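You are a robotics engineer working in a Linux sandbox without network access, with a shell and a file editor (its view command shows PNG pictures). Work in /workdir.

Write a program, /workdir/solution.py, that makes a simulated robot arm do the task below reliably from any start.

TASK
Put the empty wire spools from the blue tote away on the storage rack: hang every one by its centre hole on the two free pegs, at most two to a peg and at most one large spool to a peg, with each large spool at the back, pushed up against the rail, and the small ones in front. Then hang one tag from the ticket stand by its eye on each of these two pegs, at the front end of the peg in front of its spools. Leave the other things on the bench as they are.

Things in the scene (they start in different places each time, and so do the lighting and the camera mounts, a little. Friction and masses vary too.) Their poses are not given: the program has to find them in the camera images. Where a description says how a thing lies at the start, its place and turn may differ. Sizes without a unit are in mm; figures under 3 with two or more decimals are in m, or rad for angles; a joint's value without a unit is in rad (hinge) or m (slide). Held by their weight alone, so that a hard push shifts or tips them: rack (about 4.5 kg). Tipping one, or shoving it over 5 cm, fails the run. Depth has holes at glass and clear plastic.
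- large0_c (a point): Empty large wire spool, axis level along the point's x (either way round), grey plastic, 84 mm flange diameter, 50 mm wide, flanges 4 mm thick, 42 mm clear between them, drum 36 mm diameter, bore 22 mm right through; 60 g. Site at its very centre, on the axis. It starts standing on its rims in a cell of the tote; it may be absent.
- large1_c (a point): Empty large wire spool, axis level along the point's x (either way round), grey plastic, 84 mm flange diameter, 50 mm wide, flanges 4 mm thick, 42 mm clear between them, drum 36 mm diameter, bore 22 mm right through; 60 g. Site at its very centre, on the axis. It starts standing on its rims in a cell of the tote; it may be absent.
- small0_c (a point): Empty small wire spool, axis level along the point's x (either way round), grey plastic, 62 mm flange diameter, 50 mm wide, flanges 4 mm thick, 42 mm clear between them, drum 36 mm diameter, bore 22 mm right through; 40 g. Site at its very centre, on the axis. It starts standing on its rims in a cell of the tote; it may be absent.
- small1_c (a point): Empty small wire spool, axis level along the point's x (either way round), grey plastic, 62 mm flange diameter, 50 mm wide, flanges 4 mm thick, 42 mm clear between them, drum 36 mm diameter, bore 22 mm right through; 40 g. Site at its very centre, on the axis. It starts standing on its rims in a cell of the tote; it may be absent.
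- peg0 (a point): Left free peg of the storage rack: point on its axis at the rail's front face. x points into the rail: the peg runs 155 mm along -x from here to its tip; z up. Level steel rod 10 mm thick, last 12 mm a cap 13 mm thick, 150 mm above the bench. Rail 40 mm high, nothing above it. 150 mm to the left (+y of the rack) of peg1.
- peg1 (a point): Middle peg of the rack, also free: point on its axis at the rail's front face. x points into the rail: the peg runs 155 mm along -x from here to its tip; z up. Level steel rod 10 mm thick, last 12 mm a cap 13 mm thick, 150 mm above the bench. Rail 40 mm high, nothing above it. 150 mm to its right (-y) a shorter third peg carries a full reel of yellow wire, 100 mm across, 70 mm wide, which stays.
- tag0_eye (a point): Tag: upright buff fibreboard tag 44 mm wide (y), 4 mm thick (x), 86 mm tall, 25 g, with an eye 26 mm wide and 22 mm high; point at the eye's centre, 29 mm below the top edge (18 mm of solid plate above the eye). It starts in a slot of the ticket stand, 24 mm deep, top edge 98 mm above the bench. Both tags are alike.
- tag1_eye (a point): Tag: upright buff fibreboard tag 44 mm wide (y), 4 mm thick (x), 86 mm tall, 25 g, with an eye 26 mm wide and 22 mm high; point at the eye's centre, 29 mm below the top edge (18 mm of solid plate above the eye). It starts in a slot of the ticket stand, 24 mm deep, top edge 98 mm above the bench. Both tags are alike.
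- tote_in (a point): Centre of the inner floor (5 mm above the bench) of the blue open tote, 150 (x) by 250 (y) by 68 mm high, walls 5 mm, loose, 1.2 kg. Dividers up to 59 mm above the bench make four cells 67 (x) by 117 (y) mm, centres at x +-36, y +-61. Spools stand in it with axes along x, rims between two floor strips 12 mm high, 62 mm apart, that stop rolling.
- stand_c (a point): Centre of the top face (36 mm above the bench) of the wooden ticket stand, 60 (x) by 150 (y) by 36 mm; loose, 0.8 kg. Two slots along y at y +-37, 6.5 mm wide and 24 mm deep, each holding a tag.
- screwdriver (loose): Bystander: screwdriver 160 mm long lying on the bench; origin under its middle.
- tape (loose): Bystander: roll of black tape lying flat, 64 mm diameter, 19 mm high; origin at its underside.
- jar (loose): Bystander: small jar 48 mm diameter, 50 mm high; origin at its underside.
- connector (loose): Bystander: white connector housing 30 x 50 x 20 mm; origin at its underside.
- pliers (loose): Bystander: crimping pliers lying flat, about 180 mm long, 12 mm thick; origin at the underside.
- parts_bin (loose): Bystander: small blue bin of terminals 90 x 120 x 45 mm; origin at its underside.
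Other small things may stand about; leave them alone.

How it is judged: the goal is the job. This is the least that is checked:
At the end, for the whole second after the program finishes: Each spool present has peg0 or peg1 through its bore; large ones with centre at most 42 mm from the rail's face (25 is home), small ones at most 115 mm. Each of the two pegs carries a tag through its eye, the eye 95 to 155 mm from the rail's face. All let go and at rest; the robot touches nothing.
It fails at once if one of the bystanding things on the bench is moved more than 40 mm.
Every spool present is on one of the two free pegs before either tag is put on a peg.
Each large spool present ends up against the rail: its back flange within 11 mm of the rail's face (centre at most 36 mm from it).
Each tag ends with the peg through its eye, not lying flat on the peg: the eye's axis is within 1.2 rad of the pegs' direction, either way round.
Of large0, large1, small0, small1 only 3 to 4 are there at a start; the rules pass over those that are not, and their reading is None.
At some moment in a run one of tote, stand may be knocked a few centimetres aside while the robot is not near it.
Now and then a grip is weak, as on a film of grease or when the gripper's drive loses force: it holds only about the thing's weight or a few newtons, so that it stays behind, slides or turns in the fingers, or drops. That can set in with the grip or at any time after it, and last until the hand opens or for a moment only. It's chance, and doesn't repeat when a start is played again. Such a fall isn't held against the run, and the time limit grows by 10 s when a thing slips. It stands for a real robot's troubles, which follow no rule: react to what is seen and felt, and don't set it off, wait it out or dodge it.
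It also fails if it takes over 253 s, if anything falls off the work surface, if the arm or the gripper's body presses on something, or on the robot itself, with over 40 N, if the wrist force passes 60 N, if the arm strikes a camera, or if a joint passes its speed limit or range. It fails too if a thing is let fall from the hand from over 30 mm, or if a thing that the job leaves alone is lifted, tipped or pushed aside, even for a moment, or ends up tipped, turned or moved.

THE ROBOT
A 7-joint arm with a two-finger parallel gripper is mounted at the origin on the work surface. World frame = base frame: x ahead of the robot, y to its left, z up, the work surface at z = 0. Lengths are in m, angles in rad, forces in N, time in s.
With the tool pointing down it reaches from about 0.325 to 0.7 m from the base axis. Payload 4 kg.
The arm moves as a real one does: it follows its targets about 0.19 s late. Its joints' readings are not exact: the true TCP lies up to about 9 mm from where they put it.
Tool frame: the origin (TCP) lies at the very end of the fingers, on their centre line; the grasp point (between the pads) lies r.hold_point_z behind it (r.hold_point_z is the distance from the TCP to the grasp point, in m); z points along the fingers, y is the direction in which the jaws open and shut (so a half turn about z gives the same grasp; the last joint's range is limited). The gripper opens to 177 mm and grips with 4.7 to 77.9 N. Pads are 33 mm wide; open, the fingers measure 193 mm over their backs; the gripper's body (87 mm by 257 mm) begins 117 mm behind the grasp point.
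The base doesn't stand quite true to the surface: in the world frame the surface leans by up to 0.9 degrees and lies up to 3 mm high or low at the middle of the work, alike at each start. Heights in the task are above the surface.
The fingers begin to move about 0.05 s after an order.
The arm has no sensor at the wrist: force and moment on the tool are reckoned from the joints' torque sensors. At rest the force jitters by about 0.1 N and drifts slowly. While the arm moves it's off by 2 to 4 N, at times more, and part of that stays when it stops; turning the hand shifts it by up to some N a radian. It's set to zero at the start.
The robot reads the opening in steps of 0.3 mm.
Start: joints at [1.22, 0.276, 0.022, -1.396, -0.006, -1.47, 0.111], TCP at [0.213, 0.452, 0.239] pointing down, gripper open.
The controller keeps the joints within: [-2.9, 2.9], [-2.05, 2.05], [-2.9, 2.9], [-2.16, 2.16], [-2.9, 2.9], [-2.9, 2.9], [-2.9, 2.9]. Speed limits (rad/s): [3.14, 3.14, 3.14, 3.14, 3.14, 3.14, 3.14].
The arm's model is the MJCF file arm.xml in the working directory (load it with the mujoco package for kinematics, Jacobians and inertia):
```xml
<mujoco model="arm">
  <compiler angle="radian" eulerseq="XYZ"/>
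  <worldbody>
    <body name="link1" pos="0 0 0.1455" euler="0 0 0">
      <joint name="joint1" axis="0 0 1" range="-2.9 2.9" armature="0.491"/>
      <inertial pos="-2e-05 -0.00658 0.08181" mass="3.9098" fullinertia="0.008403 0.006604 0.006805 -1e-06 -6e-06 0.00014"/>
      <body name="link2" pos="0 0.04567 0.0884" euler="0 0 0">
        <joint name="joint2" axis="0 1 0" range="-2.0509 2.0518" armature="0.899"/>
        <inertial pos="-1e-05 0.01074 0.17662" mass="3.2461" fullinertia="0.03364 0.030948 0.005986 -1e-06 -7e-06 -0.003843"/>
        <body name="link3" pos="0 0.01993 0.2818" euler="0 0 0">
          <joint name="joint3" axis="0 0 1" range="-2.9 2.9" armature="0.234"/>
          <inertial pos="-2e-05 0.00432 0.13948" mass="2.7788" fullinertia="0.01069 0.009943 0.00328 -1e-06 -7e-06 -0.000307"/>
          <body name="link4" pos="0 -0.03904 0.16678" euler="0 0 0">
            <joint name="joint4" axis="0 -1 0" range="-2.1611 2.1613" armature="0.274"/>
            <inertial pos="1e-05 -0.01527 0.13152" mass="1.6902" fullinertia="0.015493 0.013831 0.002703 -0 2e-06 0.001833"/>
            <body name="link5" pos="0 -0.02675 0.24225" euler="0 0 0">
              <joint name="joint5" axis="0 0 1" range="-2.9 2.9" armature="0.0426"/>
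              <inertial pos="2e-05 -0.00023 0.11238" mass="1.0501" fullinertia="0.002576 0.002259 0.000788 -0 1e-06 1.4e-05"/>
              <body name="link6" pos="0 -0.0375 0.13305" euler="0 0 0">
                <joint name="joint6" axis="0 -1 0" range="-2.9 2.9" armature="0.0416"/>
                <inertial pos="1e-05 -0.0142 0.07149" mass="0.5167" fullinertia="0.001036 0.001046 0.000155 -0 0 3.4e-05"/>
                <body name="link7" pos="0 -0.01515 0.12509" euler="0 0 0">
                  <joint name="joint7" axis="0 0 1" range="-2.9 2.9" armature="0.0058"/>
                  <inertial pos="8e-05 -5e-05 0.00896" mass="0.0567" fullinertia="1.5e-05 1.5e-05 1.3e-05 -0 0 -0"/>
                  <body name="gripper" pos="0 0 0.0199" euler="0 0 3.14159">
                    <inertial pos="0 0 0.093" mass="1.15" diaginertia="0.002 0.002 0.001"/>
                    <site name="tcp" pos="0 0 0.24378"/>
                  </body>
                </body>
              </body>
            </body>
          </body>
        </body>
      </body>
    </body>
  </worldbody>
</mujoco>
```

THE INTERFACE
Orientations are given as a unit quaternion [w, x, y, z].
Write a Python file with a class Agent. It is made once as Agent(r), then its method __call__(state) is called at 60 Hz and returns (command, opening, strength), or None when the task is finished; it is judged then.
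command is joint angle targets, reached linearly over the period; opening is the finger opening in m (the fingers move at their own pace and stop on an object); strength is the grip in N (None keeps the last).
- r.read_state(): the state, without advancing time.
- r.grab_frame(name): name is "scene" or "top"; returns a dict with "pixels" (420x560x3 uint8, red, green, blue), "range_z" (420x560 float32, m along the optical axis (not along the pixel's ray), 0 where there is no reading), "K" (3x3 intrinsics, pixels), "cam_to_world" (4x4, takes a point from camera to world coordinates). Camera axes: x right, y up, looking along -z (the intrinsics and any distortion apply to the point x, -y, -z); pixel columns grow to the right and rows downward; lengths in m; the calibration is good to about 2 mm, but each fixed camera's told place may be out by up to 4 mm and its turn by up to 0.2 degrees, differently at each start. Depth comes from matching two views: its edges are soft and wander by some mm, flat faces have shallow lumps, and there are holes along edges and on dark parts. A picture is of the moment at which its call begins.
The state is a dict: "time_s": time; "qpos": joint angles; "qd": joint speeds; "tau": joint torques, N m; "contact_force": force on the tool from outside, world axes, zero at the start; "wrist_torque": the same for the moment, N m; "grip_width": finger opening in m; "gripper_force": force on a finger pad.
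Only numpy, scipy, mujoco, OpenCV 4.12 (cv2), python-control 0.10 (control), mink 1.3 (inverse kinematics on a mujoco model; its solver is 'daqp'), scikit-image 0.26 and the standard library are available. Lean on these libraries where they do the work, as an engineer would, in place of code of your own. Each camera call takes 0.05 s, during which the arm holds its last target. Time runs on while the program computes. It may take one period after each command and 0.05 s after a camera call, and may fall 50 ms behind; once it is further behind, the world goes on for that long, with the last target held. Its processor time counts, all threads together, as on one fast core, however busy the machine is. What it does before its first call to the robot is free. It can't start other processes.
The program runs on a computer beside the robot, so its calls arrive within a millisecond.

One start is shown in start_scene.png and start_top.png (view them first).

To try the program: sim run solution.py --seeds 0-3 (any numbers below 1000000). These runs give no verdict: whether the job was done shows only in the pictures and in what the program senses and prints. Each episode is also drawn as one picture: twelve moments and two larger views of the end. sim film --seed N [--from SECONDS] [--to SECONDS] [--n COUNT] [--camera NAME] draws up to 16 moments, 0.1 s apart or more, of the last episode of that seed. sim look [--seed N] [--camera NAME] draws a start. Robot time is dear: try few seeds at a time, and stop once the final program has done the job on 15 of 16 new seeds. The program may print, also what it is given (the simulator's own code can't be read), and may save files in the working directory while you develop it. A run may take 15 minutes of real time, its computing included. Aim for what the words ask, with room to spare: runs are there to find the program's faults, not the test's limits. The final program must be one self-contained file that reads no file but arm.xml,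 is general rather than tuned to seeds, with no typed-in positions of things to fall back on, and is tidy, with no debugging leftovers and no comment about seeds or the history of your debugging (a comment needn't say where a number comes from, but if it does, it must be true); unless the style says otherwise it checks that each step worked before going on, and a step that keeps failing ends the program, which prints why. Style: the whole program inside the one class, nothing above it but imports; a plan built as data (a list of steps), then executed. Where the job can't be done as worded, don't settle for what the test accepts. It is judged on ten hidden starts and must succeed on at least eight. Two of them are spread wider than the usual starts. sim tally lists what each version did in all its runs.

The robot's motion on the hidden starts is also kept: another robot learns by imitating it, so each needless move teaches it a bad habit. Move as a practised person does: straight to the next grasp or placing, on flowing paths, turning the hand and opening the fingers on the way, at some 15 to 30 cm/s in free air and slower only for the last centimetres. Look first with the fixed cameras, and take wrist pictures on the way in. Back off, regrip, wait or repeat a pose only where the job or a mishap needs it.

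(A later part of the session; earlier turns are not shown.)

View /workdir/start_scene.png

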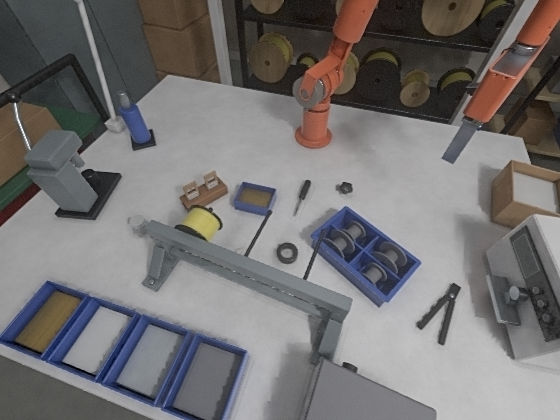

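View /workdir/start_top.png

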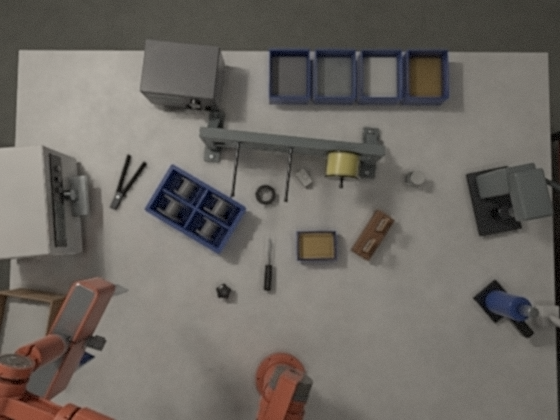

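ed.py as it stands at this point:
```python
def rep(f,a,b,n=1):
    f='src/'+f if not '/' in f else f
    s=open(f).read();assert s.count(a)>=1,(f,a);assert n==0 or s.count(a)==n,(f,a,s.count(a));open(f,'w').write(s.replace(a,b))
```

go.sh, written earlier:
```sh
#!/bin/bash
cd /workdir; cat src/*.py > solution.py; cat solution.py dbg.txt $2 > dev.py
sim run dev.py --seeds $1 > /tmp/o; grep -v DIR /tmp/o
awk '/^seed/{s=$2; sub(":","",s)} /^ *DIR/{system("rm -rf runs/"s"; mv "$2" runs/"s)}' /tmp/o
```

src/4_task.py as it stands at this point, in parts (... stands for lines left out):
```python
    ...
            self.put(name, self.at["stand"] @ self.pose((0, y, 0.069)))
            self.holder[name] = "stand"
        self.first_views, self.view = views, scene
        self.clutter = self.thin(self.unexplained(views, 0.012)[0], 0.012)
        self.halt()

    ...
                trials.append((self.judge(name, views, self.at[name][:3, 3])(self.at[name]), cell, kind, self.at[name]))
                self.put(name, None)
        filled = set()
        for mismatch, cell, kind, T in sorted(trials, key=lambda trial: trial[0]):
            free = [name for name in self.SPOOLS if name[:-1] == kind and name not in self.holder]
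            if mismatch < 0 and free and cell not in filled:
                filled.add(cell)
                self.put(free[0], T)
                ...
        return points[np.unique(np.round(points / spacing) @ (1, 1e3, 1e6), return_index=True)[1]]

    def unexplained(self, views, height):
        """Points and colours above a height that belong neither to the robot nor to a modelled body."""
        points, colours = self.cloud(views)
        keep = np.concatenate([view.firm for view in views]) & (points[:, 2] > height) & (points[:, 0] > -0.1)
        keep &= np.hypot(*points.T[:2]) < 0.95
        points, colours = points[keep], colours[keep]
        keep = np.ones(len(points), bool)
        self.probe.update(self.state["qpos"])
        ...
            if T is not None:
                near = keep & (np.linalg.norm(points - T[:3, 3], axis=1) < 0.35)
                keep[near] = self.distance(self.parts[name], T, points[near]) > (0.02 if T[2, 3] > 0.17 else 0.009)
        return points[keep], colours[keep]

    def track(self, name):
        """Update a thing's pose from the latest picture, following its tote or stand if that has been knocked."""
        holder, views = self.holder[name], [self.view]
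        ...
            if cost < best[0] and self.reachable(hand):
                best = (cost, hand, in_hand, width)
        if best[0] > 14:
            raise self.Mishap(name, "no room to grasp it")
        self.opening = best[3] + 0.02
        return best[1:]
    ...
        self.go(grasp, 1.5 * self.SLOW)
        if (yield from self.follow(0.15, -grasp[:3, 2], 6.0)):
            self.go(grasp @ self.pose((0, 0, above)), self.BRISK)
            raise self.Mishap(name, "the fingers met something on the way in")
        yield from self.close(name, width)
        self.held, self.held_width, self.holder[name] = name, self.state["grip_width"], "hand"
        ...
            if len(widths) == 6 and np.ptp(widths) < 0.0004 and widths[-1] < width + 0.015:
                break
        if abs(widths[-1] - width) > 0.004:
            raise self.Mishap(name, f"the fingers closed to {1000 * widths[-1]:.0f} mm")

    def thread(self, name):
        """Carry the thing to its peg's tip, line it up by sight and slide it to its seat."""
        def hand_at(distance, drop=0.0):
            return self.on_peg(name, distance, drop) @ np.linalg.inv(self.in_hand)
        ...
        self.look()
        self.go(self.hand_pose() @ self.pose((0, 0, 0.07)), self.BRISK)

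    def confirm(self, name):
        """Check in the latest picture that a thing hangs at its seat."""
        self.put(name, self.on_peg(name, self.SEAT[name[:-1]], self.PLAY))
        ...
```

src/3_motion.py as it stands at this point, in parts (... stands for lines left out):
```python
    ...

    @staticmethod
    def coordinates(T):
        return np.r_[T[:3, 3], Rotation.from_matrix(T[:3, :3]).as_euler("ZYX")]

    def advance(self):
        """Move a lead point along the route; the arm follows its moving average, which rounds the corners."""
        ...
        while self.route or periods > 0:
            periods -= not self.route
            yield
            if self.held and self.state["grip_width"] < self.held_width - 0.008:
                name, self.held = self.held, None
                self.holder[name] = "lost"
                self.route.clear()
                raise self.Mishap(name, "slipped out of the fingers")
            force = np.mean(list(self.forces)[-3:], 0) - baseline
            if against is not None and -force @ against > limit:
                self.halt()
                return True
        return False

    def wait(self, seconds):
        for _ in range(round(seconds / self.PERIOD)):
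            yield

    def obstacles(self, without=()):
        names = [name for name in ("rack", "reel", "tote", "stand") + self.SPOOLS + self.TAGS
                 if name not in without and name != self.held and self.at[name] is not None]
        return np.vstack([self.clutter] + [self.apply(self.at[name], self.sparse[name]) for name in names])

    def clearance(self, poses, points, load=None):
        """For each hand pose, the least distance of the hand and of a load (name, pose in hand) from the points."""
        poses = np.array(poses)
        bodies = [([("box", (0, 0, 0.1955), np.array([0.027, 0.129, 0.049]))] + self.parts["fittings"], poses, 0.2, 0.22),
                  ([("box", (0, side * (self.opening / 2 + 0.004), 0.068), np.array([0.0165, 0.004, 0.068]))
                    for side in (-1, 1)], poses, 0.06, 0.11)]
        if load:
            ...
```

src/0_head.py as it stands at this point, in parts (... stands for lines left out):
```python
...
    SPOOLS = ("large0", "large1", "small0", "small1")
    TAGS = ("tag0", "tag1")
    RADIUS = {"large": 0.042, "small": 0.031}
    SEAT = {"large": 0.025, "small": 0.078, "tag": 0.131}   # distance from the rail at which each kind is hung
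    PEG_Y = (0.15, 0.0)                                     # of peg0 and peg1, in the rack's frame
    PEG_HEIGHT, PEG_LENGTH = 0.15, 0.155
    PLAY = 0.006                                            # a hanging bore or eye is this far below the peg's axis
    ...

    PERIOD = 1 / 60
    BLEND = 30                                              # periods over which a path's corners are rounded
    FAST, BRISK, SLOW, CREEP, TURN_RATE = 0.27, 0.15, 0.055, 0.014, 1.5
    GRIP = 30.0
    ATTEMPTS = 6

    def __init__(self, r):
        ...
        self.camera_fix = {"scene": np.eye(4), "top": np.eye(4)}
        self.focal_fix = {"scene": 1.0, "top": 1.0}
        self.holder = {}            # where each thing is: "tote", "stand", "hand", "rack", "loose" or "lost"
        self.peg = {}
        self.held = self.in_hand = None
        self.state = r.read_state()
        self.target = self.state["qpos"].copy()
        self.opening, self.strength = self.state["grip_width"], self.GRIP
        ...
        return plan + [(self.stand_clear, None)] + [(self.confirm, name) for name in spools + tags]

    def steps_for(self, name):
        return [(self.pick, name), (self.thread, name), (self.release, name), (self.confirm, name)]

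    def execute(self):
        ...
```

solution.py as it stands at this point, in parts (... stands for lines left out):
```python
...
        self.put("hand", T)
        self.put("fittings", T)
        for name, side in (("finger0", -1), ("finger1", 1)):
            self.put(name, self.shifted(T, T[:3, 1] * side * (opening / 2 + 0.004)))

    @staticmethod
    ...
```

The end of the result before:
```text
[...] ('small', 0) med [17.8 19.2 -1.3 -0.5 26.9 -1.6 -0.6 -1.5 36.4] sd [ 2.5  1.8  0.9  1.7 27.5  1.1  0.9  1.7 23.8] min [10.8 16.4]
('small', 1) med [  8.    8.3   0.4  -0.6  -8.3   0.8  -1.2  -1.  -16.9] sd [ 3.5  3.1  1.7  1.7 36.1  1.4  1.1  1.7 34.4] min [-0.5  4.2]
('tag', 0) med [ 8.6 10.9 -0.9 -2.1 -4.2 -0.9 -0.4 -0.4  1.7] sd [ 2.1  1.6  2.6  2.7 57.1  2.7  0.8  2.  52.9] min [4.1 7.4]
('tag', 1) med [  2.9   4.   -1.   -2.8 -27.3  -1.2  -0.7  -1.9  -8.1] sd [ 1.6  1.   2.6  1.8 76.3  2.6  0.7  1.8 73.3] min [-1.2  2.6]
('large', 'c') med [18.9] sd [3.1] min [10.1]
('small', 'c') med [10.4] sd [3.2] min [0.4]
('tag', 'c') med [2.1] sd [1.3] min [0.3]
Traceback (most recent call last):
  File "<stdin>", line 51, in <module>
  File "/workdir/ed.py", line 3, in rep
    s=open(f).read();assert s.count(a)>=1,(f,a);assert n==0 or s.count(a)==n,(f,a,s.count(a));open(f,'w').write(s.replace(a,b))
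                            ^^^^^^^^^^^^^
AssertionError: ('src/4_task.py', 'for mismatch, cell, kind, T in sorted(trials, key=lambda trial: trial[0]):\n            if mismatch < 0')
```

```bash
cd /workdir; python - <<'E'
from ed import rep
f='4_task.py'
rep(f,"for mismatch, cell, kind, T in sorted(trials, key=lambda trial: trial[0]):","for score, cell, kind, T in sorted(trials, key=lambda trial: -trial[0]):")
rep(f,"if mismatch < 0 and","if score > 2 and")
s=open('src/'+f).read()
s=s[:s.index("    def track(")]+'''    def follow_holder(self, holder):
        """Refit the tote or the stand to the latest picture; if it was knocked aside, its contents go with it."""
        before, views = self.at[holder], [self.view]
        if self.fit(holder, views, self.ON_BENCH, (2, 1.5)) < 0.8 * self.quality[holder]:
            if self.locate(holder, views, near=before) < 0.35:
                self.put(holder, before)
        contents = [name for name in self.holder if self.holder[name] == holder]
        for name in contents:
            self.put(name, self.at[holder] @ np.linalg.inv(before) @ self.at[name])
        if holder == "tote" and np.linalg.norm(self.gap(before, self.at[holder]) * (1, 1, 1, 0, 0, 0.1)) > 0.004:
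            for name in contents:
                self.settle(name, views)

    def track(self, name):
        """Update the pose of the thing about to be picked from the latest picture."""
        holder = self.holder[name]
        if holder in ("tote", "stand"):
            self.follow_holder("tote")
            self.follow_holder("stand")
        if holder == "tote":
            self.fit(name, [self.view], 0.2 * self.ON_BENCH, (2, 1.5))
        if holder == "loose" and name in self.SPOOLS and self.score_in_place(name) < -1:
            raise self.Mishap(name, "rolled away")

    def score_in_place(self, name):
        return self.judge(name, [self.view], self.at[name][:3, 3])(self.at[name])

    def measure_grip(self, name):
        """Look at the held thing and, if it has slid or turned in the fingers, update its pose in the hand."""
        self.look()
        hand, tag = self.at["hand"], name in self.TAGS
        expected = hand @ self.in_hand
        score = self.judge(name, [self.view], expected[:3, 3] - (0, 0, 0.015), 0.065)
        doubtful = self.grip_in_doubt or score(expected) < 3
        slides = (-0.006, 0, 0.006, 0.012, 0.018, 0.026) if doubtful else (0, 0.006)
        turns = (-0.9, -0.6, -0.3, 0, 0.3, 0.6, 0.9) if doubtful else (0,)
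        starts = [self.shifted(expected @ self.pose((lean, 0, 0), pitch=turn), (0, 0, -slide))
                  for slide, turn, lean in product(slides, turns, (-0.006, 0, 0.006) if tag else (0,))]
        seen = self.search(name, score, starts, [0.003, 0, 0.004, 0, 0.12, 0], 1 + doubtful)
        self.fit(name, [self.view], [0.001, 0.0015, 0.002, 0, 0.04, 0], (1.5, 1))
        x, _, z, _, turn, _ = self.gap(self.in_hand, np.linalg.inv(hand) @ self.at[name])
        if seen > 1:
            slid = abs(z) > (0.0015 if doubtful else 0.004)
            turned = abs(turn) > (0.2 if tag else 0.07 if doubtful else 0.12)
            self.in_hand = self.shifted(self.in_hand, (x * (tag or turned), 0, z * slid), (0, turn * turned, 0))
        self.put(name, hand @ self.in_hand)
        self.grip_in_doubt = False
        return seen

    def on_peg(self, name, distance, drop=0.0):
        """Pose of a thing whose centre is at a distance from the rail, in line with its peg."""
        return self.at["rack"] @ self.pose((-distance, self.PEG_Y[self.peg[name]], self.PEG_HEIGHT - drop))

    def threaded(self, name):
        """A thing's distance from the rail if its peg passes through it, else None."""
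        T = np.linalg.inv(self.on_peg(name, 0, self.PLAY / 2)) @ self.at[name]
        if np.hypot(*T[1:3, 3]) < 0.012 and abs(T[0, 0]) > 0.7 and 0 < -T[0, 3] < self.PEG_LENGTH + 0.003:
            return -T[0, 3]
        return None

    def seen_on_peg(self, name, distances):
        """Look for a thing hanging at about one of the given distances from the rail; returns the true one or None."""
        starts = [self.on_peg(name, distance, self.PLAY) for distance in distances]
        score = self.judge(name, [self.view], np.mean(starts, 0)[:3, 3], 0.055 + np.ptp(distances) / 2)
        seen = self.search(name, score, starts, [0.003, 0.003, 0, 0, 0.15, 0] if name in self.TAGS else [0.002] + [0] * 5)
        self.fit(name, [self.view], [0.002, 0.002, 0.001, 0, 0.02, 0.02], (1.5,))
        return self.threaded(name) if seen > 0.5 else None

    def seen_in_holder(self, name, home):
        """Look for a thing back where it was taken from: a holder, and a pose in that holder."""
        self.put(name, self.at[home[0]] @ home[1])
        if name in self.SPOOLS:
            return self.settle(name, [self.view], 0.008) > 0.6 and self.score_in_place(name) > 2
        points = self.cloud([self.view])[0]
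        points = points[np.abs(points[:, 2] - 0.085) < 0.03]
        heights = points[self.distance(self.parts[name], self.at[name], points) < 0.01, 2]
        return len(heights) > 10 and heights.max() > 0.085

    def fresh_buff(self, view, first):
        """Give a view a cue image of tag-coloured pixels that the first view did not have; returns their points."""
        gain = np.sum(view.rgb * first.rgb, 2) / (np.sum(first.rgb ** 2, 2) + 1)
        changed = np.linalg.norm(view.rgb - gain.clip(0.75, 1.3)[..., None] * first.rgb, axis=2) > 14
        red, green, blue = np.moveaxis(view.rgb, 2, 0)
        rows, cols = np.nonzero(changed & (red > 1.2 * blue) & (red > green) & (red < 1.55 * green))
        pixels = np.c_[cols, rows]
        points = view.T[:3, 3] + self.rays(view, pixels) * view.depth[rows, cols, None]
        keep = np.abs(points[:, 2] - 0.05) < 0.06
        for offset in product((-2, 2), repeat=2):
            keep &= (self.cast(view, pixels + offset)[1] != self.world.body("stand").id) | (points[:, 2] > 0.04)
        view.cue = np.where(changed, 0, -0.5)
        view.cue[rows[keep], cols[keep]] = 1
        return points[keep]

    def seen_loose(self, name, views):
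        """Search what is new on the bench for a dropped thing, in any attitude."""
        tag = name in self.TAGS
        self.put(name, None)
        points = self.unexplained(views, 0.015)
        points = points[(points[:, 2] < 0.16) & (KDTree(self.clutter).query(points)[0] > 0.015)]
        if tag:
            points = np.vstack([points] + [self.fresh_buff(*pair) for pair in zip(views, self.first_views)])
        best = (6.0, None)
        for _ in range(3):
            if len(points) < 20:
                break
            tree = KDTree(points[:, :2])
            densest = tree.query_ball_point(points[:, :2], 0.035, return_length=True).argmax()
            inside = np.linalg.norm(points[:, :2] - points[densest, :2], axis=1) < 0.07
            blob, points = points[inside], points[~inside]
            centre, yaws = np.percentile(blob, (5, 95), 0).mean(0), np.arange(0, 2 * np.pi, np.pi / 8)
            score = self.judge(name, views, centre, 0.07)
            if tag:
                def lying(height, yaw, slope):
                    return self.pose((*centre[:2], height), yaw, slope - np.pi / 2) @ self.pose((0, 0, 0.014))
                families = [([lying(0.002, yaw, 0) for yaw in half], [0, 0.004, 0.004, 0.15, 0, 0], 1.15)
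                            for half in np.split(yaws, 4)]
                families.append(([lying(centre[2], yaw, slope) for yaw in yaws for slope in (-0.8, -0.4, 0, 0.4, 0.8)],
                                 [0.004] * 3 + [0.15] * 3, 1))
            else:
                radius, top = self.RADIUS[name[:-1]], np.percentile(blob[:, 2], 98)
                tilted = [self.pose((*centre[:2], top - radius * np.cos(slope) - 0.025 * np.sin(slope)), yaw, -slope)
                          for yaw in yaws for slope in (0, 0.4, 0.8, 1.3)]
                families = [([self.pose((*centre[:2], radius), yaw) for yaw in yaws[:8]], 0.6 * self.ON_BENCH, 1.15),
                            ([self.pose((*centre[:2], 0.025), pitch=-np.pi / 2)], [0, 0.005, 0.005, 0, 0, 0], 1.15),
                            (tilted, [0.008] * 3 + [0, 0.2, 0.2], 1)]
            for starts, steps, preference in families:
                self.search(name, score, starts, steps, 2)
                seen = preference * self.search(name, score, [self.at[name]], steps)
                if seen > best[0]:
                    self.fit(name, views, 0.4 * np.array(steps), (1.5, 1))
                    best = (seen, self.at[name])
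            if best[0] > 12:
                break
        self.put(name, best[1])
        return best[1] is not None

'''
open('src/'+f,'w').write(s)
rep(f,"self.unexplained(views, 0.012)[0]","self.unexplained(views, 0.012)")
rep(f,"Points and colours above","Points above");rep(f,"points, colours = self.cloud(views)","points = self.cloud(views)[0]");rep(f,"points, colours = points[keep], colours[keep]","points = points[keep]");rep(f,"return points[keep], colours[keep]","return points[keep]")
f='3_motion.py'
rep(f,'''        return np.r_[T[:3, 3], Rotation.from_matrix(T[:3, :3]).as_euler("ZYX")]
''','''        """Position, yaw, pitch and roll; the yaw is kept within half a turn of the arm's bearing, as the wrist is."""
        yaw, pitch, roll = Rotation.from_matrix(T[:3, :3]).as_euler("ZYX")
        return np.r_[T[:3, 3], np.unwrap([np.arctan2(T[1, 3], T[0, 3]), yaw])[1], pitch, roll]
''')
rep(f,'''            if self.held and self.state["grip_width"] < self.held_width - 0.008:
                name, self.held = self.held, None
                self.holder[name] = "lost"
                self.route.clear()
                raise self.Mishap(name, "slipped out of the fingers")
''','''            self.watch_grip()
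''')
rep(f,'''    def wait(self''','''    def watch_grip(self):
        if self.held:
            self.grip_in_doubt |= self.state["gripper_force"] < 0.93 * self.strength
            if self.state["grip_width"] < self.held_width - 0.008:
                name, self.held = self.held, None
                self.route.clear()
                raise self.Mishap(name, "slipped out of the fingers")

    def wait(self''')
f='0_head.py'
rep(f,'''        self.peg = {}
        self.held = self.in_hand = None
''','''        self.home, self.peg = {}, {}
        self.held, self.in_hand, self.held_width, self.grip_in_doubt = None, None, 0.0, False
''')
rep(f,"[(self.pick, name), (self.thread, name), (self.release, name), (self.confirm, name)]","[(action, name) for action in (self.pick, self.thread, self.release, self.confirm)]")
E
cat > src/5_act.py <<'E'
    # ------------------------------------------------------------------ grasps

    def grasps(self, name):
        """Ways to take a thing as it lies: (cost, style, the thing's pose, its pose in the hand, width)."""
        T = self.at[name]
        half_turn = self.pose(yaw=np.pi)
        if name in self.TAGS and T[2, 2] > 0.8:
            for face in (T, T @ half_turn):
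                yield 0, "edges", face, self.pose((0, 0, 0.008)), 0.044
        elif name in self.TAGS:
            face = T if T[2, 0] > 0 else T @ half_turn
            for lean in (0.1, 0.35, 0.6, 0.85):
                in_hand = self.pose((-0.0165, 0, 0), pitch=lean - np.pi / 2) @ self.pose((0.002, 0, -0.027 + 0.01 * lean))
                yield 0.5 * lean, "flat", face, in_hand, 0.044
        else:
            for axis in (T[:3, 0], -T[:3, 0]):
                level = self.pose(T[:3, 3], np.arctan2(axis[1], axis[0]), -np.arcsin(axis[2].clip(-1, 1)))
                if abs(axis[2]) < 0.7:
                    for roll, depth in product(np.arange(-5, 6) * 0.15, (0.013, 0.008)):
                        yield 100 * (0.013 - depth), "drum", level @ self.pose(roll=roll), self.pose((0, 0, depth)), 0.036
                if axis[2] > 0.5:
                    for roll, turn in product(np.arange(16) * np.pi / 8, (np.eye(4), half_turn)):
                        in_hand = turn @ self.pose((0, 0, 0.01), pitch=-np.pi / 4) @ self.pose((-0.023, 0, 0))
                        yield 3, "rim", level @ self.pose(roll=roll), in_hand, 2 * self.RADIUS[name[:-1]]

    def crowding(self, hand, points):
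        """A penalty for how near the hand comes to the points on its way in to a pose."""
        approach = [hand @ self.pose((0, 0, rise)) for rise in (0, 0.03, 0.06, 0.09)]
        return 1000 * (max(0, 0.008 - self.clearance(approach, points[points[:, 2] > 0.1]).min())
                       + max(0, 0.003 - self.clearance(approach, points).min()))

    def choose_grasp(self, name):
        """The reachable grasp with the least turning and tilting among those that leave the hand room."""
        points, options = self.obstacles(without=name), []
        points = points[np.linalg.norm(points[:, :2] - self.at[name][:2, 3], axis=1) < 0.4]
        for cost, style, T, in_hand, width in self.grasps(name):
            hand = T @ np.linalg.inv(in_hand)
            if hand[2, 2] > 0.6:
                yaw = self.coordinates(hand)[3]
                cost += 0.5 * (abs(yaw - self.lead[3]) + abs(yaw)) + 3 * np.arccos(min(hand[2, 2], 1))
                options.append(SimpleNamespace(cost=cost, style=style, hand=hand, in_hand=in_hand, width=width))
        best, bound = None, 18
        for grasp in sorted(options, key=lambda option: option.cost):
            if grasp.cost >= bound:
                break
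            self.opening = grasp.width + self.SLACK
            cost = grasp.cost + self.crowding(grasp.hand, points)
            if cost < bound and self.reachable(grasp.hand):
                best, bound = grasp, cost
        if best is None:
            raise self.Mishap(name, "no room to grasp it")
        self.opening = best.width + self.SLACK
        return best

    # ------------------------------------------------------------------ actions

    def pick(self, name):
        """Get a thing into the hand, held so that it can be threaded."""
        while not self.held:
            grasp = yield from self.reach_for(name)
            yield from self.take(name, grasp)
            if grasp.style == "rim":
                yield from self.stand_on_rims(name)
                yield from self.recover(name)
                if abs(self.at[name][2, 0]) > 0.5:
                    raise self.Mishap(name, "fell back onto its flange")

    def reach_for(self, name):
        """Bring the open fingers around a thing, aiming by a picture taken on the way in."""
        self.track(name)
        for _ in range(3):
            grasp, planned = self.choose_grasp(name), self.at[name]
            above = max(0.104 - grasp.hand[2, 3], 0.052 if name in self.TAGS else 0.068)
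            self.travel(grasp.hand @ self.pose((0, 0, above + 0.03)))
            self.go(grasp.hand @ self.pose((0, 0, above)), self.SLOW)
            yield from self.follow()
            self.look()
            self.track(name)
            if np.linalg.norm(self.gap(planned, self.at[name])[:3]) < 0.008:
                break
        else:
            raise self.Mishap(name, "keeps moving")
        grasp.hand = hand = self.at[name] @ np.linalg.inv(planned) @ grasp.hand
        flat = grasp.style == "flat"
        self.go(hand @ self.pose((0, 0, above - 0.003)), self.SLOW)
        self.go(hand @ self.pose((0, 0, above - 0.02)), self.SLOW)
        self.go(self.shifted(hand, (0, 0, 0.007 * flat)), 1.5 * self.SLOW)
        if (yield from self.follow(None if flat else 0.1, -hand[:3, 2], 6.0)):
            self.go(hand @ self.pose((0, 0, above)), self.BRISK)
            raise self.Mishap(name, "the fingers met something on the way in")
        if flat:
            self.go(self.shifted(hand, (0, 0, -0.005)), 0.7 * self.CREEP)
            yield from self.follow(0.1, -self.UP, 3.0)
            grasp.hand = self.shifted(self.hand_pose(), (0, 0, 0.0004))
            self.go(grasp.hand, self.CREEP)
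            yield from self.follow(0)
        return grasp

    def take(self, name, grasp):
        """Close on a thing and start lifting it; if the pads go slack while it is still in place, grip it afresh."""
        holder, on_peg = self.holder[name], self.threaded(name)
        if holder in ("tote", "stand"):
            self.home[name] = holder, np.linalg.inv(self.at[holder]) @ self.at[name]
        for _ in range(3):
            yield from self.close(name, grasp.width)
            shortfall = self.apply(np.linalg.inv(self.hand_pose()), grasp.hand[:3, 3])
            self.in_hand = self.shifted(grasp.in_hand, shortfall * (1, 0, 1))
            if not on_peg:
                self.go(self.shifted(grasp.hand, (0, 0, 0.05 if name in self.TAGS else 0.085)), self.BRISK)
            while self.route and self.state["gripper_force"] > 4:
                yield
            if self.state["gripper_force"] > 4:
                self.held, self.holder[name], self.grip_in_doubt = name, "hand", holder == "loose"
                return
            print(f"{self.state['time_s']:.1f} s: {name}: the grip went slack; gripping again")
            self.halt()
            self.go(grasp.hand, self.SLOW)
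            yield from self.follow(0.1, -self.UP)
            yield from self.open()
        raise self.Mishap(name, "the grip stays slack")

    def close(self, name, width):
        self.opening, self.strength = 0.0, self.GRIP
        widths = deque(maxlen=6)
        for _ in self.wait(1.5):
            yield
            widths.append(self.state["grip_width"])
            if len(widths) == 6 and np.ptp(widths) < 0.0004 and widths[-1] < width + self.SLACK / 2:
                break
        self.held_width = width
        if abs(widths[-1] - width) > 0.004:
            raise self.Mishap(name, f"the fingers closed to {1000 * widths[-1]:.0f} mm")

    def open(self):
        self.held, self.opening = None, self.held_width + self.SLACK
        yield from self.wait(0.22)

    def thread(self, name):
        """Carry the thing to its peg's tip, line it up by sight and slide it to its seat."""
        def hand_at(distance, drop=0.0):
            return self.on_peg(name, distance, drop) @ np.linalg.inv(self.in_hand)

        kind, inward, drop = name[:-1], self.at["rack"][:3, 0], self.PLAY - 0.002
        tip, seat = self.PEG_LENGTH + (0.004 if kind == "tag" else 0.025), self.SEAT[kind]
        if not self.threaded(name):
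            if kind == "tag" and self.in_hand[0, 2] < -0.3:
                yield from self.fold_down(name)
            self.travel(hand_at(tip + 0.044))
            self.go(hand_at(tip + 0.016), self.SLOW)
            yield from self.follow()
            self.measure_grip(name)
            if not self.reachable(hand_at(tip + 0.012)) or (kind == "tag" and self.in_hand[0, 2] < -0.3):
                raise self.Mishap(name, "turned too far in the fingers")
            self.go(hand_at(tip + 0.012), self.SLOW)
            self.go(hand_at(tip - 0.018), 0.7 * self.SLOW)
            if kind != "tag":
                self.go(hand_at(tip - 0.066), 2 * self.SLOW)
        self.go(hand_at(seat + 0.004 * (kind == "large"), drop), self.SLOW * (0.7 if kind == "tag" else 2))
        missed = yield from self.follow(None if kind == "large" else 0.05, inward, 6.0)
        if kind == "large" and not missed:
            self.go(hand_at(seat - 0.008, drop), self.CREEP)
            yield from self.follow(0.1, inward, 3.5)
        self.put(name, self.hand_pose() @ self.in_hand)
        if self.grip_in_doubt and not missed:
            self.measure_grip(name)
        if (self.threaded(name) or np.inf) > seat + 0.007:
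            self.grip_in_doubt = True
            back = max(tip + 0.03 + self.apply(np.linalg.inv(self.at["rack"]), self.at[name][:3, 3])[0], 0.02)
            self.go(self.shifted(self.hand_pose(), -back * inward), self.SLOW)
            self.put(name, self.shifted(self.at[name], -back * inward))
            raise self.Mishap(name, "did not go onto the peg")

    def release(self, name):
        """Let go, and start upward with the fingers midway between the flanges."""
        self.holder[name] = "rack"
        yield from self.open()
        self.look()
        hand = self.hand_pose()
        if name[:-1] == "large":
            seat = self.on_peg(name, self.SEAT["large"])
            hand = self.shifted(hand, seat[:3, 0] * np.clip(self.apply(np.linalg.inv(hand), seat[:3, 3])[0], -0.004, 0))
            self.go(hand, self.SLOW)
        self.go(hand @ self.pose((0, 0, 0.07)), self.BRISK)

    def confirm(self, name):
        """Check in the latest picture, or failing that in a new one, that a thing hangs where it belongs."""
        seat, (nearest, farthest) = self.SEAT[name[:-1]], self.SEATED[name[:-1]]
        for retake in (False, True):
            if retake:
                yield from self.stand_clear(name)
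            if nearest < (self.seen_on_peg(name, seat + np.array([-0.004, 0, 0.004])) or 0) < farthest:
                return
        raise self.Mishap(name, "not seen in its place on the peg")

    def stand_clear(self, _):
        yield from self.follow(0.2)
        self.look()

    # ------------------------------------------------------------------ recovery

    def recover(self, name):
        """After a mishap: keep a thing that is held well enough, else find out where it is now."""
        if self.held:
            if self.in_hand[2, 2] > 0.9 or (name in self.TAGS and self.in_hand[0, 2] < 0):
                return
            yield from self.stand_on_rims(name)
        yield from self.open()
        self.holder[name] = "lost"
        self.put(name, None)
        hand = self.pose(self.lead[:3], *self.lead[3:])
        if not self.route:
            self.go(hand @ self.pose((0, 0, np.clip(0.2 - hand[2, 3], 0, 0.09))), self.BRISK)
        yield from self.stand_clear(name)
        self.follow_holder("tote")
        self.follow_holder("stand")
        if name in self.home and self.seen_in_holder(name, self.home[name]):
            self.holder[name] = self.home[name][0]
            return
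        if self.seen_on_peg(name, np.arange(self.SEATED[name[:-1]][0], self.PEG_LENGTH, 0.005)):
            self.holder[name] = "rack"
            return
        bearing = np.arctan2(hand[1, 3], hand[0, 3])
        for swing in (-np.copysign(0.8, bearing), np.copysign(0.8, bearing)):
            self.put(name, None)
            self.travel(self.pose(yaw=np.clip(bearing + swing, -0.8, 1.2)) @ self.pose((0.38, 0, 0.22)))
            yield from self.stand_clear(name)
            if self.seen_loose(name, [self.view, self.picture("top")]):
                self.holder[name] = "loose"
                return
        raise self.Mishap(name, "cannot be found")

    def stand_on_rims(self, name):
        """Put the held spool down on its rims, or the held tag flat, at the nearest free spot of the bench."""
        points, here, tag = self.obstacles(), self.lead[:2], name in self.TAGS
        spots = here + np.array(list(product(np.arange(-0.3, 0.31, 0.02), repeat=2)))
        spots = spots[(KDTree(points[:, :2]).query(spots)[0] > 0.075) & (np.abs(np.hypot(*spots.T) - 0.45) < 0.13)]
        spots = sorted(spots[spots[:, 0] > 0.15], key=lambda spot: np.linalg.norm(spot - here))
        self.opening = self.held_width + self.SLACK
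        hands = (self.pose((*spot, 0.005 if tag else self.RADIUS[name[:-1]]), yaw, tag * np.pi / 2) @ np.linalg.inv(self.in_hand)
                 for spot in spots[:60:3] for yaw in np.arange(16) * np.pi / 8)
        hands = sorted(hands, key=lambda T: np.linalg.norm((self.coordinates(T) - self.lead)[:4] * (1, 1, 0, 0.1)))
        hand = next((T for T in hands if T[2, 2] > 0.5 and not self.crowding(T, points) and self.reachable(T)), None)
        self.opening = 0.0
        if hand is None:
            raise self.Mishap(name, "no room to put it down")
        self.travel(self.shifted(hand, (0, 0, 0.05)))
        self.go(self.shifted(hand, (0, 0, 0.01)), self.SLOW)
        yield from self.follow()
        self.go(self.shifted(hand, (0, 0, -0.008)), self.CREEP)
        yield from self.follow(0.1, -self.UP, 3.0)
        yield from self.open()

    def fold_down(self, name):
        """Turn a tag that sticks out ahead of the fingers until it hangs: ease the grip and wipe it round the peg's tip."""
        pivot = self.apply(self.in_hand, (0, 0, 0.02))

        def hand_at(angle):
            tip = self.on_peg(name, self.PEG_LENGTH, 0.0065)
            return tip @ self.pose(self.apply(self.pose(pitch=-angle), (-0.002, 0, 0.052)) - pivot)

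        start = np.arctan2(-self.in_hand[0, 2], self.in_hand[2, 2]) + 0.3
        self.travel(hand_at(start) @ self.pose((-0.04, 0, 0)))
        self.go(hand_at(start), self.BRISK)
        yield from self.follow()
        self.strength = self.GRIP / 3
        for angle in np.linspace(start, 0, 10):
            self.go(hand_at(angle), self.SLOW)
        yield from self.follow(0.2, self.at["rack"][:3, 0], 8.0)
        self.strength, self.grip_in_doubt = self.GRIP, True
        self.in_hand = self.pose(pivot - (0, 0, 0.02))
        self.go(hand_at(0) @ self.pose((-0.025, 0, 0)), self.BRISK)
E
python - <<'E'
from ed import rep
rep('5_act.py','stand_on_rims','put_down',0)
f='0_head.py'
rep(f,'''"tag": 0.131}   # distance from the rail at which each kind is hung
''','''"tag": 0.133}   # distance from the rail at which each kind is hung
    SEATED = {"large": (0.018, 0.032), "small": (0.065, 0.09), "tag": (0.11, 0.144)}
''')
rep(f,"    GRIP = 30.0\n","    GRIP, SLACK = 30.0, 0.02                                # grip force; opening beyond a thing's width\n    UP = np.array([0, 0, 1.0])\n")
rep(f,"0.15, 0.055,","0.17, 0.06,")
rep('3_motion.py',"without=()","without=None");rep('3_motion.py',"if name not in without and name != self.held and","if name not in (without, self.held) and")
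rep('3_motion.py',"        poses = np.array(poses)\n","        poses, opening = np.array(poses), self.opening or self.held_width\n");rep('3_motion.py',"(self.opening / 2","(opening / 2")
s=open('dbg.txt').read();i=s.index("    def confirm");j=s.index("    def fit")
s=s[:i]+'''    def search(s,*a):
        s.ls=Base.search(s,*a); return s.ls
    def seen_on_peg(s,n,d):
        o=Base.seen_on_peg(s,n,d); s.p('confirm',n,s.gap(np.eye(4),np.linalg.inv(s.on_peg(n,0))@s.at[n])*1000,'ok' if o else 'NO','%.1f'%s.ls); return o
    def seen_loose(s,n,v):
        o=Base.seen_loose(s,n,v); s.p('loose',n,o and (s.at[n][:3,3]*1000,s.at[n][:3,0]*100,s.at[n][:3,2]*100)); return o
    def seen_in_holder(s,n,v):
        o=Base.seen_in_holder(s,n,v); s.p('inholder',n,o); return o
    def choose_grasp(s,n):
        g=Base.choose_grasp(s,n); s.p('grasp',n,g.style,s.coordinates(g.hand)*1000,'%.1f'%g.cost); return g
    def travel(s,T):
        k=len(s.route); Base.travel(s,T); s.p('travel',*[(p[:4]*1000).round() for p,_ in list(s.route)[k:]])
'''+s[j:]
s=s.replace("s.p('grip',n,q,s.coordinates(a)*1000,","s.p('grip',n,'%.1f'%q,s.gap(np.eye(4),a)*1000,").replace(",'peg',s.coordinates(np.linalg.inv(s.on_peg(n,0))@s.at[n])*1000)",")")
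open('dbg.txt','w').write(s)
E
cat > drop.txt <<'E'

Dbg=Agent
class Agent(Dbg):
    """test only: opens the fingers in transit, once for a spool and once for a tag"""
    plan=None
    def __call__(s,st):
        o=Dbg.__call__(s,st)
        if o is None: return o
        if s.plan is None:
            g=np.random.default_rng(int(abs(s.first_views[0].T[1,3])*1e3)); sp=[n for n in s.SPOOLS if n in s.holder]
            s.plan={sp[g.integers(len(sp))]:g.uniform(.2,1.3),s.TAGS[g.integers(2)]:g.uniform(.4,1.4)}; s.tt=0
        s.tt=s.tt+1/60 if s.held else 0
        if s.held in s.plan and s.tt>s.plan[s.held]:
            if s.tt>s.plan[s.held]+.25: s.p('DROPPED',s.held); del s.plan[s.held]
            return o[0],s.held_width+.003,o[2]
        return o
E
./go.sh 1-4 drop.txt; for s in 1 2 3 4; do echo == $s; grep -vE "look|track" runs/$s/txt | grep -A22 DROPPED | cut -c1-170; done
```

```text
seed 1: stopped at 55.71 s: the program stopped with an error, or used up its computing time (55.71 s, 0.68 s of it while the program computed)
  peaks (forces smoothed over 0.04 s; joint_speed as a share of its limit): {'wrist_N': 6.12, 'joint_speed': 0.57}
  printed:
    Traceback (most recent call last):
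      File "/workdir/dev.py", line 1188, in __call__
        o=Dbg.__call__(s,st)
      File "/workdir/dev.py", line 1150, in __call__
        try: o=Base.__call__(s,st)
               ~~~~~~~~~~~~~^^^^^^
      File "/workdir/dev.py", line 61, in __call__
        if next(self.job, "finished") == "finished":
           ~~~~^^^^^^^^^^^^^^^^^^^^^^
      File "/workdir/dev.py", line 95, in execute
        yield from action(name) or ()
      File "/workdir/dev.py", line 1094, in recover
        if self.seen_loose(name, [self.view, self.picture("top")]):
           ~~~~~~~~~~~~~~~^^^^^^^^^^^^^^^^^^^^^^^^^^^^^^^^^^^^^^^^
      File "/workdir/dev.py", line 1171, in seen_loose
        o=Base.seen_loose(s,n,v); s.p('loose',n,o and (s.at[n][:3,3]*1000,s.at[n][:3,0]*100,s.at[n][:3,2]*100)); return o
      File "/workdir/dev.py", line 830, in seen_loose
        points = points[(points[:, 2] < 0.16) & (KDTree(self.clutter).query(points)[0] > 0.015)]
                                                 ^^^^^^
    NameError: name 'KDTree' is not defined
    6.9 s: large1: slipped out of the fingers; trying again
    31.1 s: large0: the grip went slack; gripping again
    52.3 s: tag1: slipped out of the fingers; trying again
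seed 2: stopped at 28.73 s: the program stopped with an error, or used up its computing time (28.73 s, 1.25 s of it while the program computed)
  peaks (forces smoothed over 0.04 s; joint_speed as a share of its limit): {'wrist_N': 5.07, 'joint_speed': 0.23}
  printed:
    Traceback (most recent call last):
      File "/workdir/dev.py", line 1188, in __call__
        o=Dbg.__call__(s,st)
      File "/workdir/dev.py", line 1150, in __call__
        try: o=Base.__call__(s,st)
               ~~~~~~~~~~~~~^^^^^^
      File "/workdir/dev.py", line 61, in __call__
        if next(self.job, "finished") == "finished":
           ~~~~^^^^^^^^^^^^^^^^^^^^^^
      File "/workdir/dev.py", line 95, in execute
        yield from action(name) or ()
      File "/workdir/dev.py", line 1094, in recover
        if self.seen_loose(name, [self.view, self.picture("top")]):
           ~~~~~~~~~~~~~~~^^^^^^^^^^^^^^^^^^^^^^^^^^^^^^^^^^^^^^^^
      File "/workdir/dev.py", line 1171, in seen_loose
        o=Base.seen_loose(s,n,v); s.p('loose',n,o and (s.at[n][:3,3]*1000,s.at[n][:3,0]*100,s.at[n][:3,2]*100)); return o
      File "/workdir/dev.py", line 830, in seen_loose
        points = points[(points[:, 2] < 0.16) & (KDTree(self.clutter).query(points)[0] > 0.015)]
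                                                 ^^^^^^
    NameError: name 'KDTree' is not defined
    25.2 s: large0: slipped out of the fingers; trying again
seed 3: stopped at 38.33 s: the program stopped with an error, or used up its computing time (38.33 s, 0.91 s of it while the program computed)
  peaks (forces smoothed over 0.04 s; joint_speed as a share of its limit): {'wrist_N': 6.87, 'joint_speed': 0.34}
  printed:
    Traceback (most recent call last):
      File "/workdir/dev.py", line 1188, in __call__
        o=Dbg.__call__(s,st)
      File "/workdir/dev.py", line 1150, in __call__
        try: o=Base.__call__(s,st)
               ~~~~~~~~~~~~~^^^^^^
      File "/workdir/dev.py", line 61, in __call__
        if next(self.job, "finished") == "finished":
           ~~~~^^^^^^^^^^^^^^^^^^^^^^
      File "/workdir/dev.py", line 95, in execute
        yield from action(name) or ()
      File "/workdir/dev.py", line 1094, in recover
        if self.seen_loose(name, [self.view, self.picture("top")]):
           ~~~~~~~~~~~~~~~^^^^^^^^^^^^^^^^^^^^^^^^^^^^^^^^^^^^^^^^
      File "/workdir/dev.py", line 1171, in seen_loose
        o=Base.seen_loose(s,n,v); s.p('loose',n,o and (s.at[n][:3,3]*1000,s.at[n][:3,0]*100,s.at[n][:3,2]*100)); return o
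      File "/workdir/dev.py", line 830, in seen_loose
        points = points[(points[:, 2] < 0.16) & (KDTree(self.clutter).query(points)[0] > 0.015)]
                                                 ^^^^^^
    NameError: name 'KDTree' is not defined
    34.9 s: small0: slipped out of the fingers; trying again
seed 4: stopped at 52.28 s: the program stopped with an error, or used up its computing time (52.28 s, 1.35 s of it while the program computed)
  peaks (forces smoothed over 0.04 s; joint_speed as a share of its limit): {'wrist_N': 6.27, 'joint_speed': 0.24}
  printed:
    Traceback (most recent call last):
      File "/workdir/dev.py", line 1188, in __call__
        o=Dbg.__call__(s,st)
      File "/workdir/dev.py", line 1150, in __call__
        try: o=Base.__call__(s,st)
               ~~~~~~~~~~~~~^^^^^^
      File "/workdir/dev.py", line 61, in __call__
        if next(self.job, "finished") == "finished":
           ~~~~^^^^^^^^^^^^^^^^^^^^^^
      File "/workdir/dev.py", line 95, in execute
        yield from action(name) or ()
      File "/workdir/dev.py", line 1094, in recover
        if self.seen_loose(name, [self.view, self.picture("top")]):
           ~~~~~~~~~~~~~~~^^^^^^^^^^^^^^^^^^^^^^^^^^^^^^^^^^^^^^^^
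      File "/workdir/dev.py", line 1171, in seen_loose
        o=Base.seen_loose(s,n,v); s.p('loose',n,o and (s.at[n][:3,3]*1000,s.at[n][:3,0]*100,s.at[n][:3,2]*100)); return o
      File "/workdir/dev.py", line 830, in seen_loose
        points = points[(points[:, 2] < 0.16) & (KDTree(self.clutter).query(points)[0] > 0.015)]
                                                 ^^^^^^
    NameError: name 'KDTree' is not defined
    16.3 s: small0: slipped out of the fingers; trying again
    48.9 s: tag0: slipped out of the fingers; trying again
seed 1 drawn, picture: /workdir/pics/film_34_1.png
seed 2 drawn, picture: /workdir/pics/film_34_2.png
seed 3 drawn, picture: /workdir/pics/film_34_3.png
seed 4 drawn, picture: /workdir/pics/film_34_4.png
4 run
== 1
6.69 DROPPED large1
8.22 inholder large1 True
8.22 grasp large1 drum [508.  321.3  34.  276.2   0.    0. ] 0.2
8.22 travel [508. 321. 134. 276.]
8.22 cpu 0.099
8.22 pic 3 scene
9.51 pic 4 scene
11.86 travel [428. 196. 124. 234.] [439. -70. 137. 126.]
13.88 grip large1 32.4 [ 1.4  0.  12.7  0.   0.   0. ] -> [0. 0. 0. 0. 0. 0.]
13.88 pic 5 scene
16.89 halt
17.11 confirm large1 [-23.8  -1.4  -6.1   0.   -9.9  20. ] ok 16.9
17.11 grasp small1 drum [429.5 298.3  23.  296.6   0.    0. ] 0.2
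17.11 travel [576.  58. 208. 175.] [430. 298. 134. 297.]
17.11 cpu 0.103
17.11 pic 6 scene
19.62 pic 7 scene
22.09 travel [441. -70. 137. 126.]
23.94 grip small1 18.9 [ 0.2  0.  12.8  0.   0.   0. ] -> [0. 0. 0. 0. 0. 0.]
23.94 pic 8 scene
26.24 confirm small1 [-77.3   0.1  -5.6  -0.    2.8 -12.8] ok 11.5
26.24 grasp large0 drum [395.6 418.7  34.  259.4   0.    0. ] 0.2
26.24 travel [396. 419. 134. 259.]
--
52.14 DROPPED tag1
53.58 inholder tag1 False
53.58 confirm tag1 [-115.7    7.2   -5.8    2.4  515.4    9.2] NO 0.1
53.58 travel [301. 232. 220. 658.]
53.58 cpu 0.099
53.58 pic 17 scene
== 2
25.07 DROPPED large0
26.54 inholder large0 False
26.54 confirm large0 [ 3.4 -0.7 -6.3  0.  -1.5  4.7] NO -28.3
26.54 travel [ 328. -191.  220. -527.]
26.54 cpu 0.237
26.54 pic 9 scene
== 3
34.71 DROPPED small0
36.17 inholder small0 False
36.17 confirm small0 [-71.1   0.2  -7.1  -0.  -14.3 -12.6] NO -21.4
36.17 travel [ 331. -187.  220. -516.]
36.17 cpu 0.102
36.17 pic 12 scene
== 4
16.17 DROPPED small0
17.65 inholder small0 True
17.65 grasp small0 drum [445.3 349.   23.  815.6   0.    0. ] 0.6
17.65 travel [445. 349. 134. 816.]
17.65 cpu 0.097
17.65 pic 6 scene
18.78 pic 7 scene
21.25 travel [445. 349. 133. 808.] [ 433.  -71.  137. -102.]
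23.38 grip small0 16.6 [-0.2  0.  12.8  0.   0.   0. ] -> [0. 0. 0. 0. 0. 0.]
23.38 pic 8 scene
25.68 confirm small0 [-77.5   1.2  -6.7  -0.   -6.1  -2.7] ok 6.1
25.68 grasp large1 drum [390.5 301.7  34.  710.7   0.    0. ] 0.8
25.68 travel [447. 185. 180. 467.] [391. 302. 134. 711.]
25.68 cpu 0.149
25.68 pic 9 scene
28.28 pic 10 scene
30.63 travel [ 448.   78.  137. -102.]
31.97 grip large1 34.0 [ 0.1  0.  12.7  0.   0.   0. ] -> [0. 0. 0. 0. 0. 0.]
31.97 cpu 0.084
31.97 pic 11 scene
34.87 halt
35.08 confirm large1 [-25.   -0.4  -7.3   0.    4.   12.1] ok 14.6
35.08 confirm large0 [-25.4   0.5  -6.7   0.   26.6  -2.8] ok 18.1
--
48.68 DROPPED tag0
50.20 inholder tag0 False
50.20 confirm tag0 [-138.5    1.3   -6.2    0.5  613.9    1.7] NO -2.7
50.20 travel [338. 174. 220. 475.]
50.20 cpu 0.128
50.20 pic 18 scene
```

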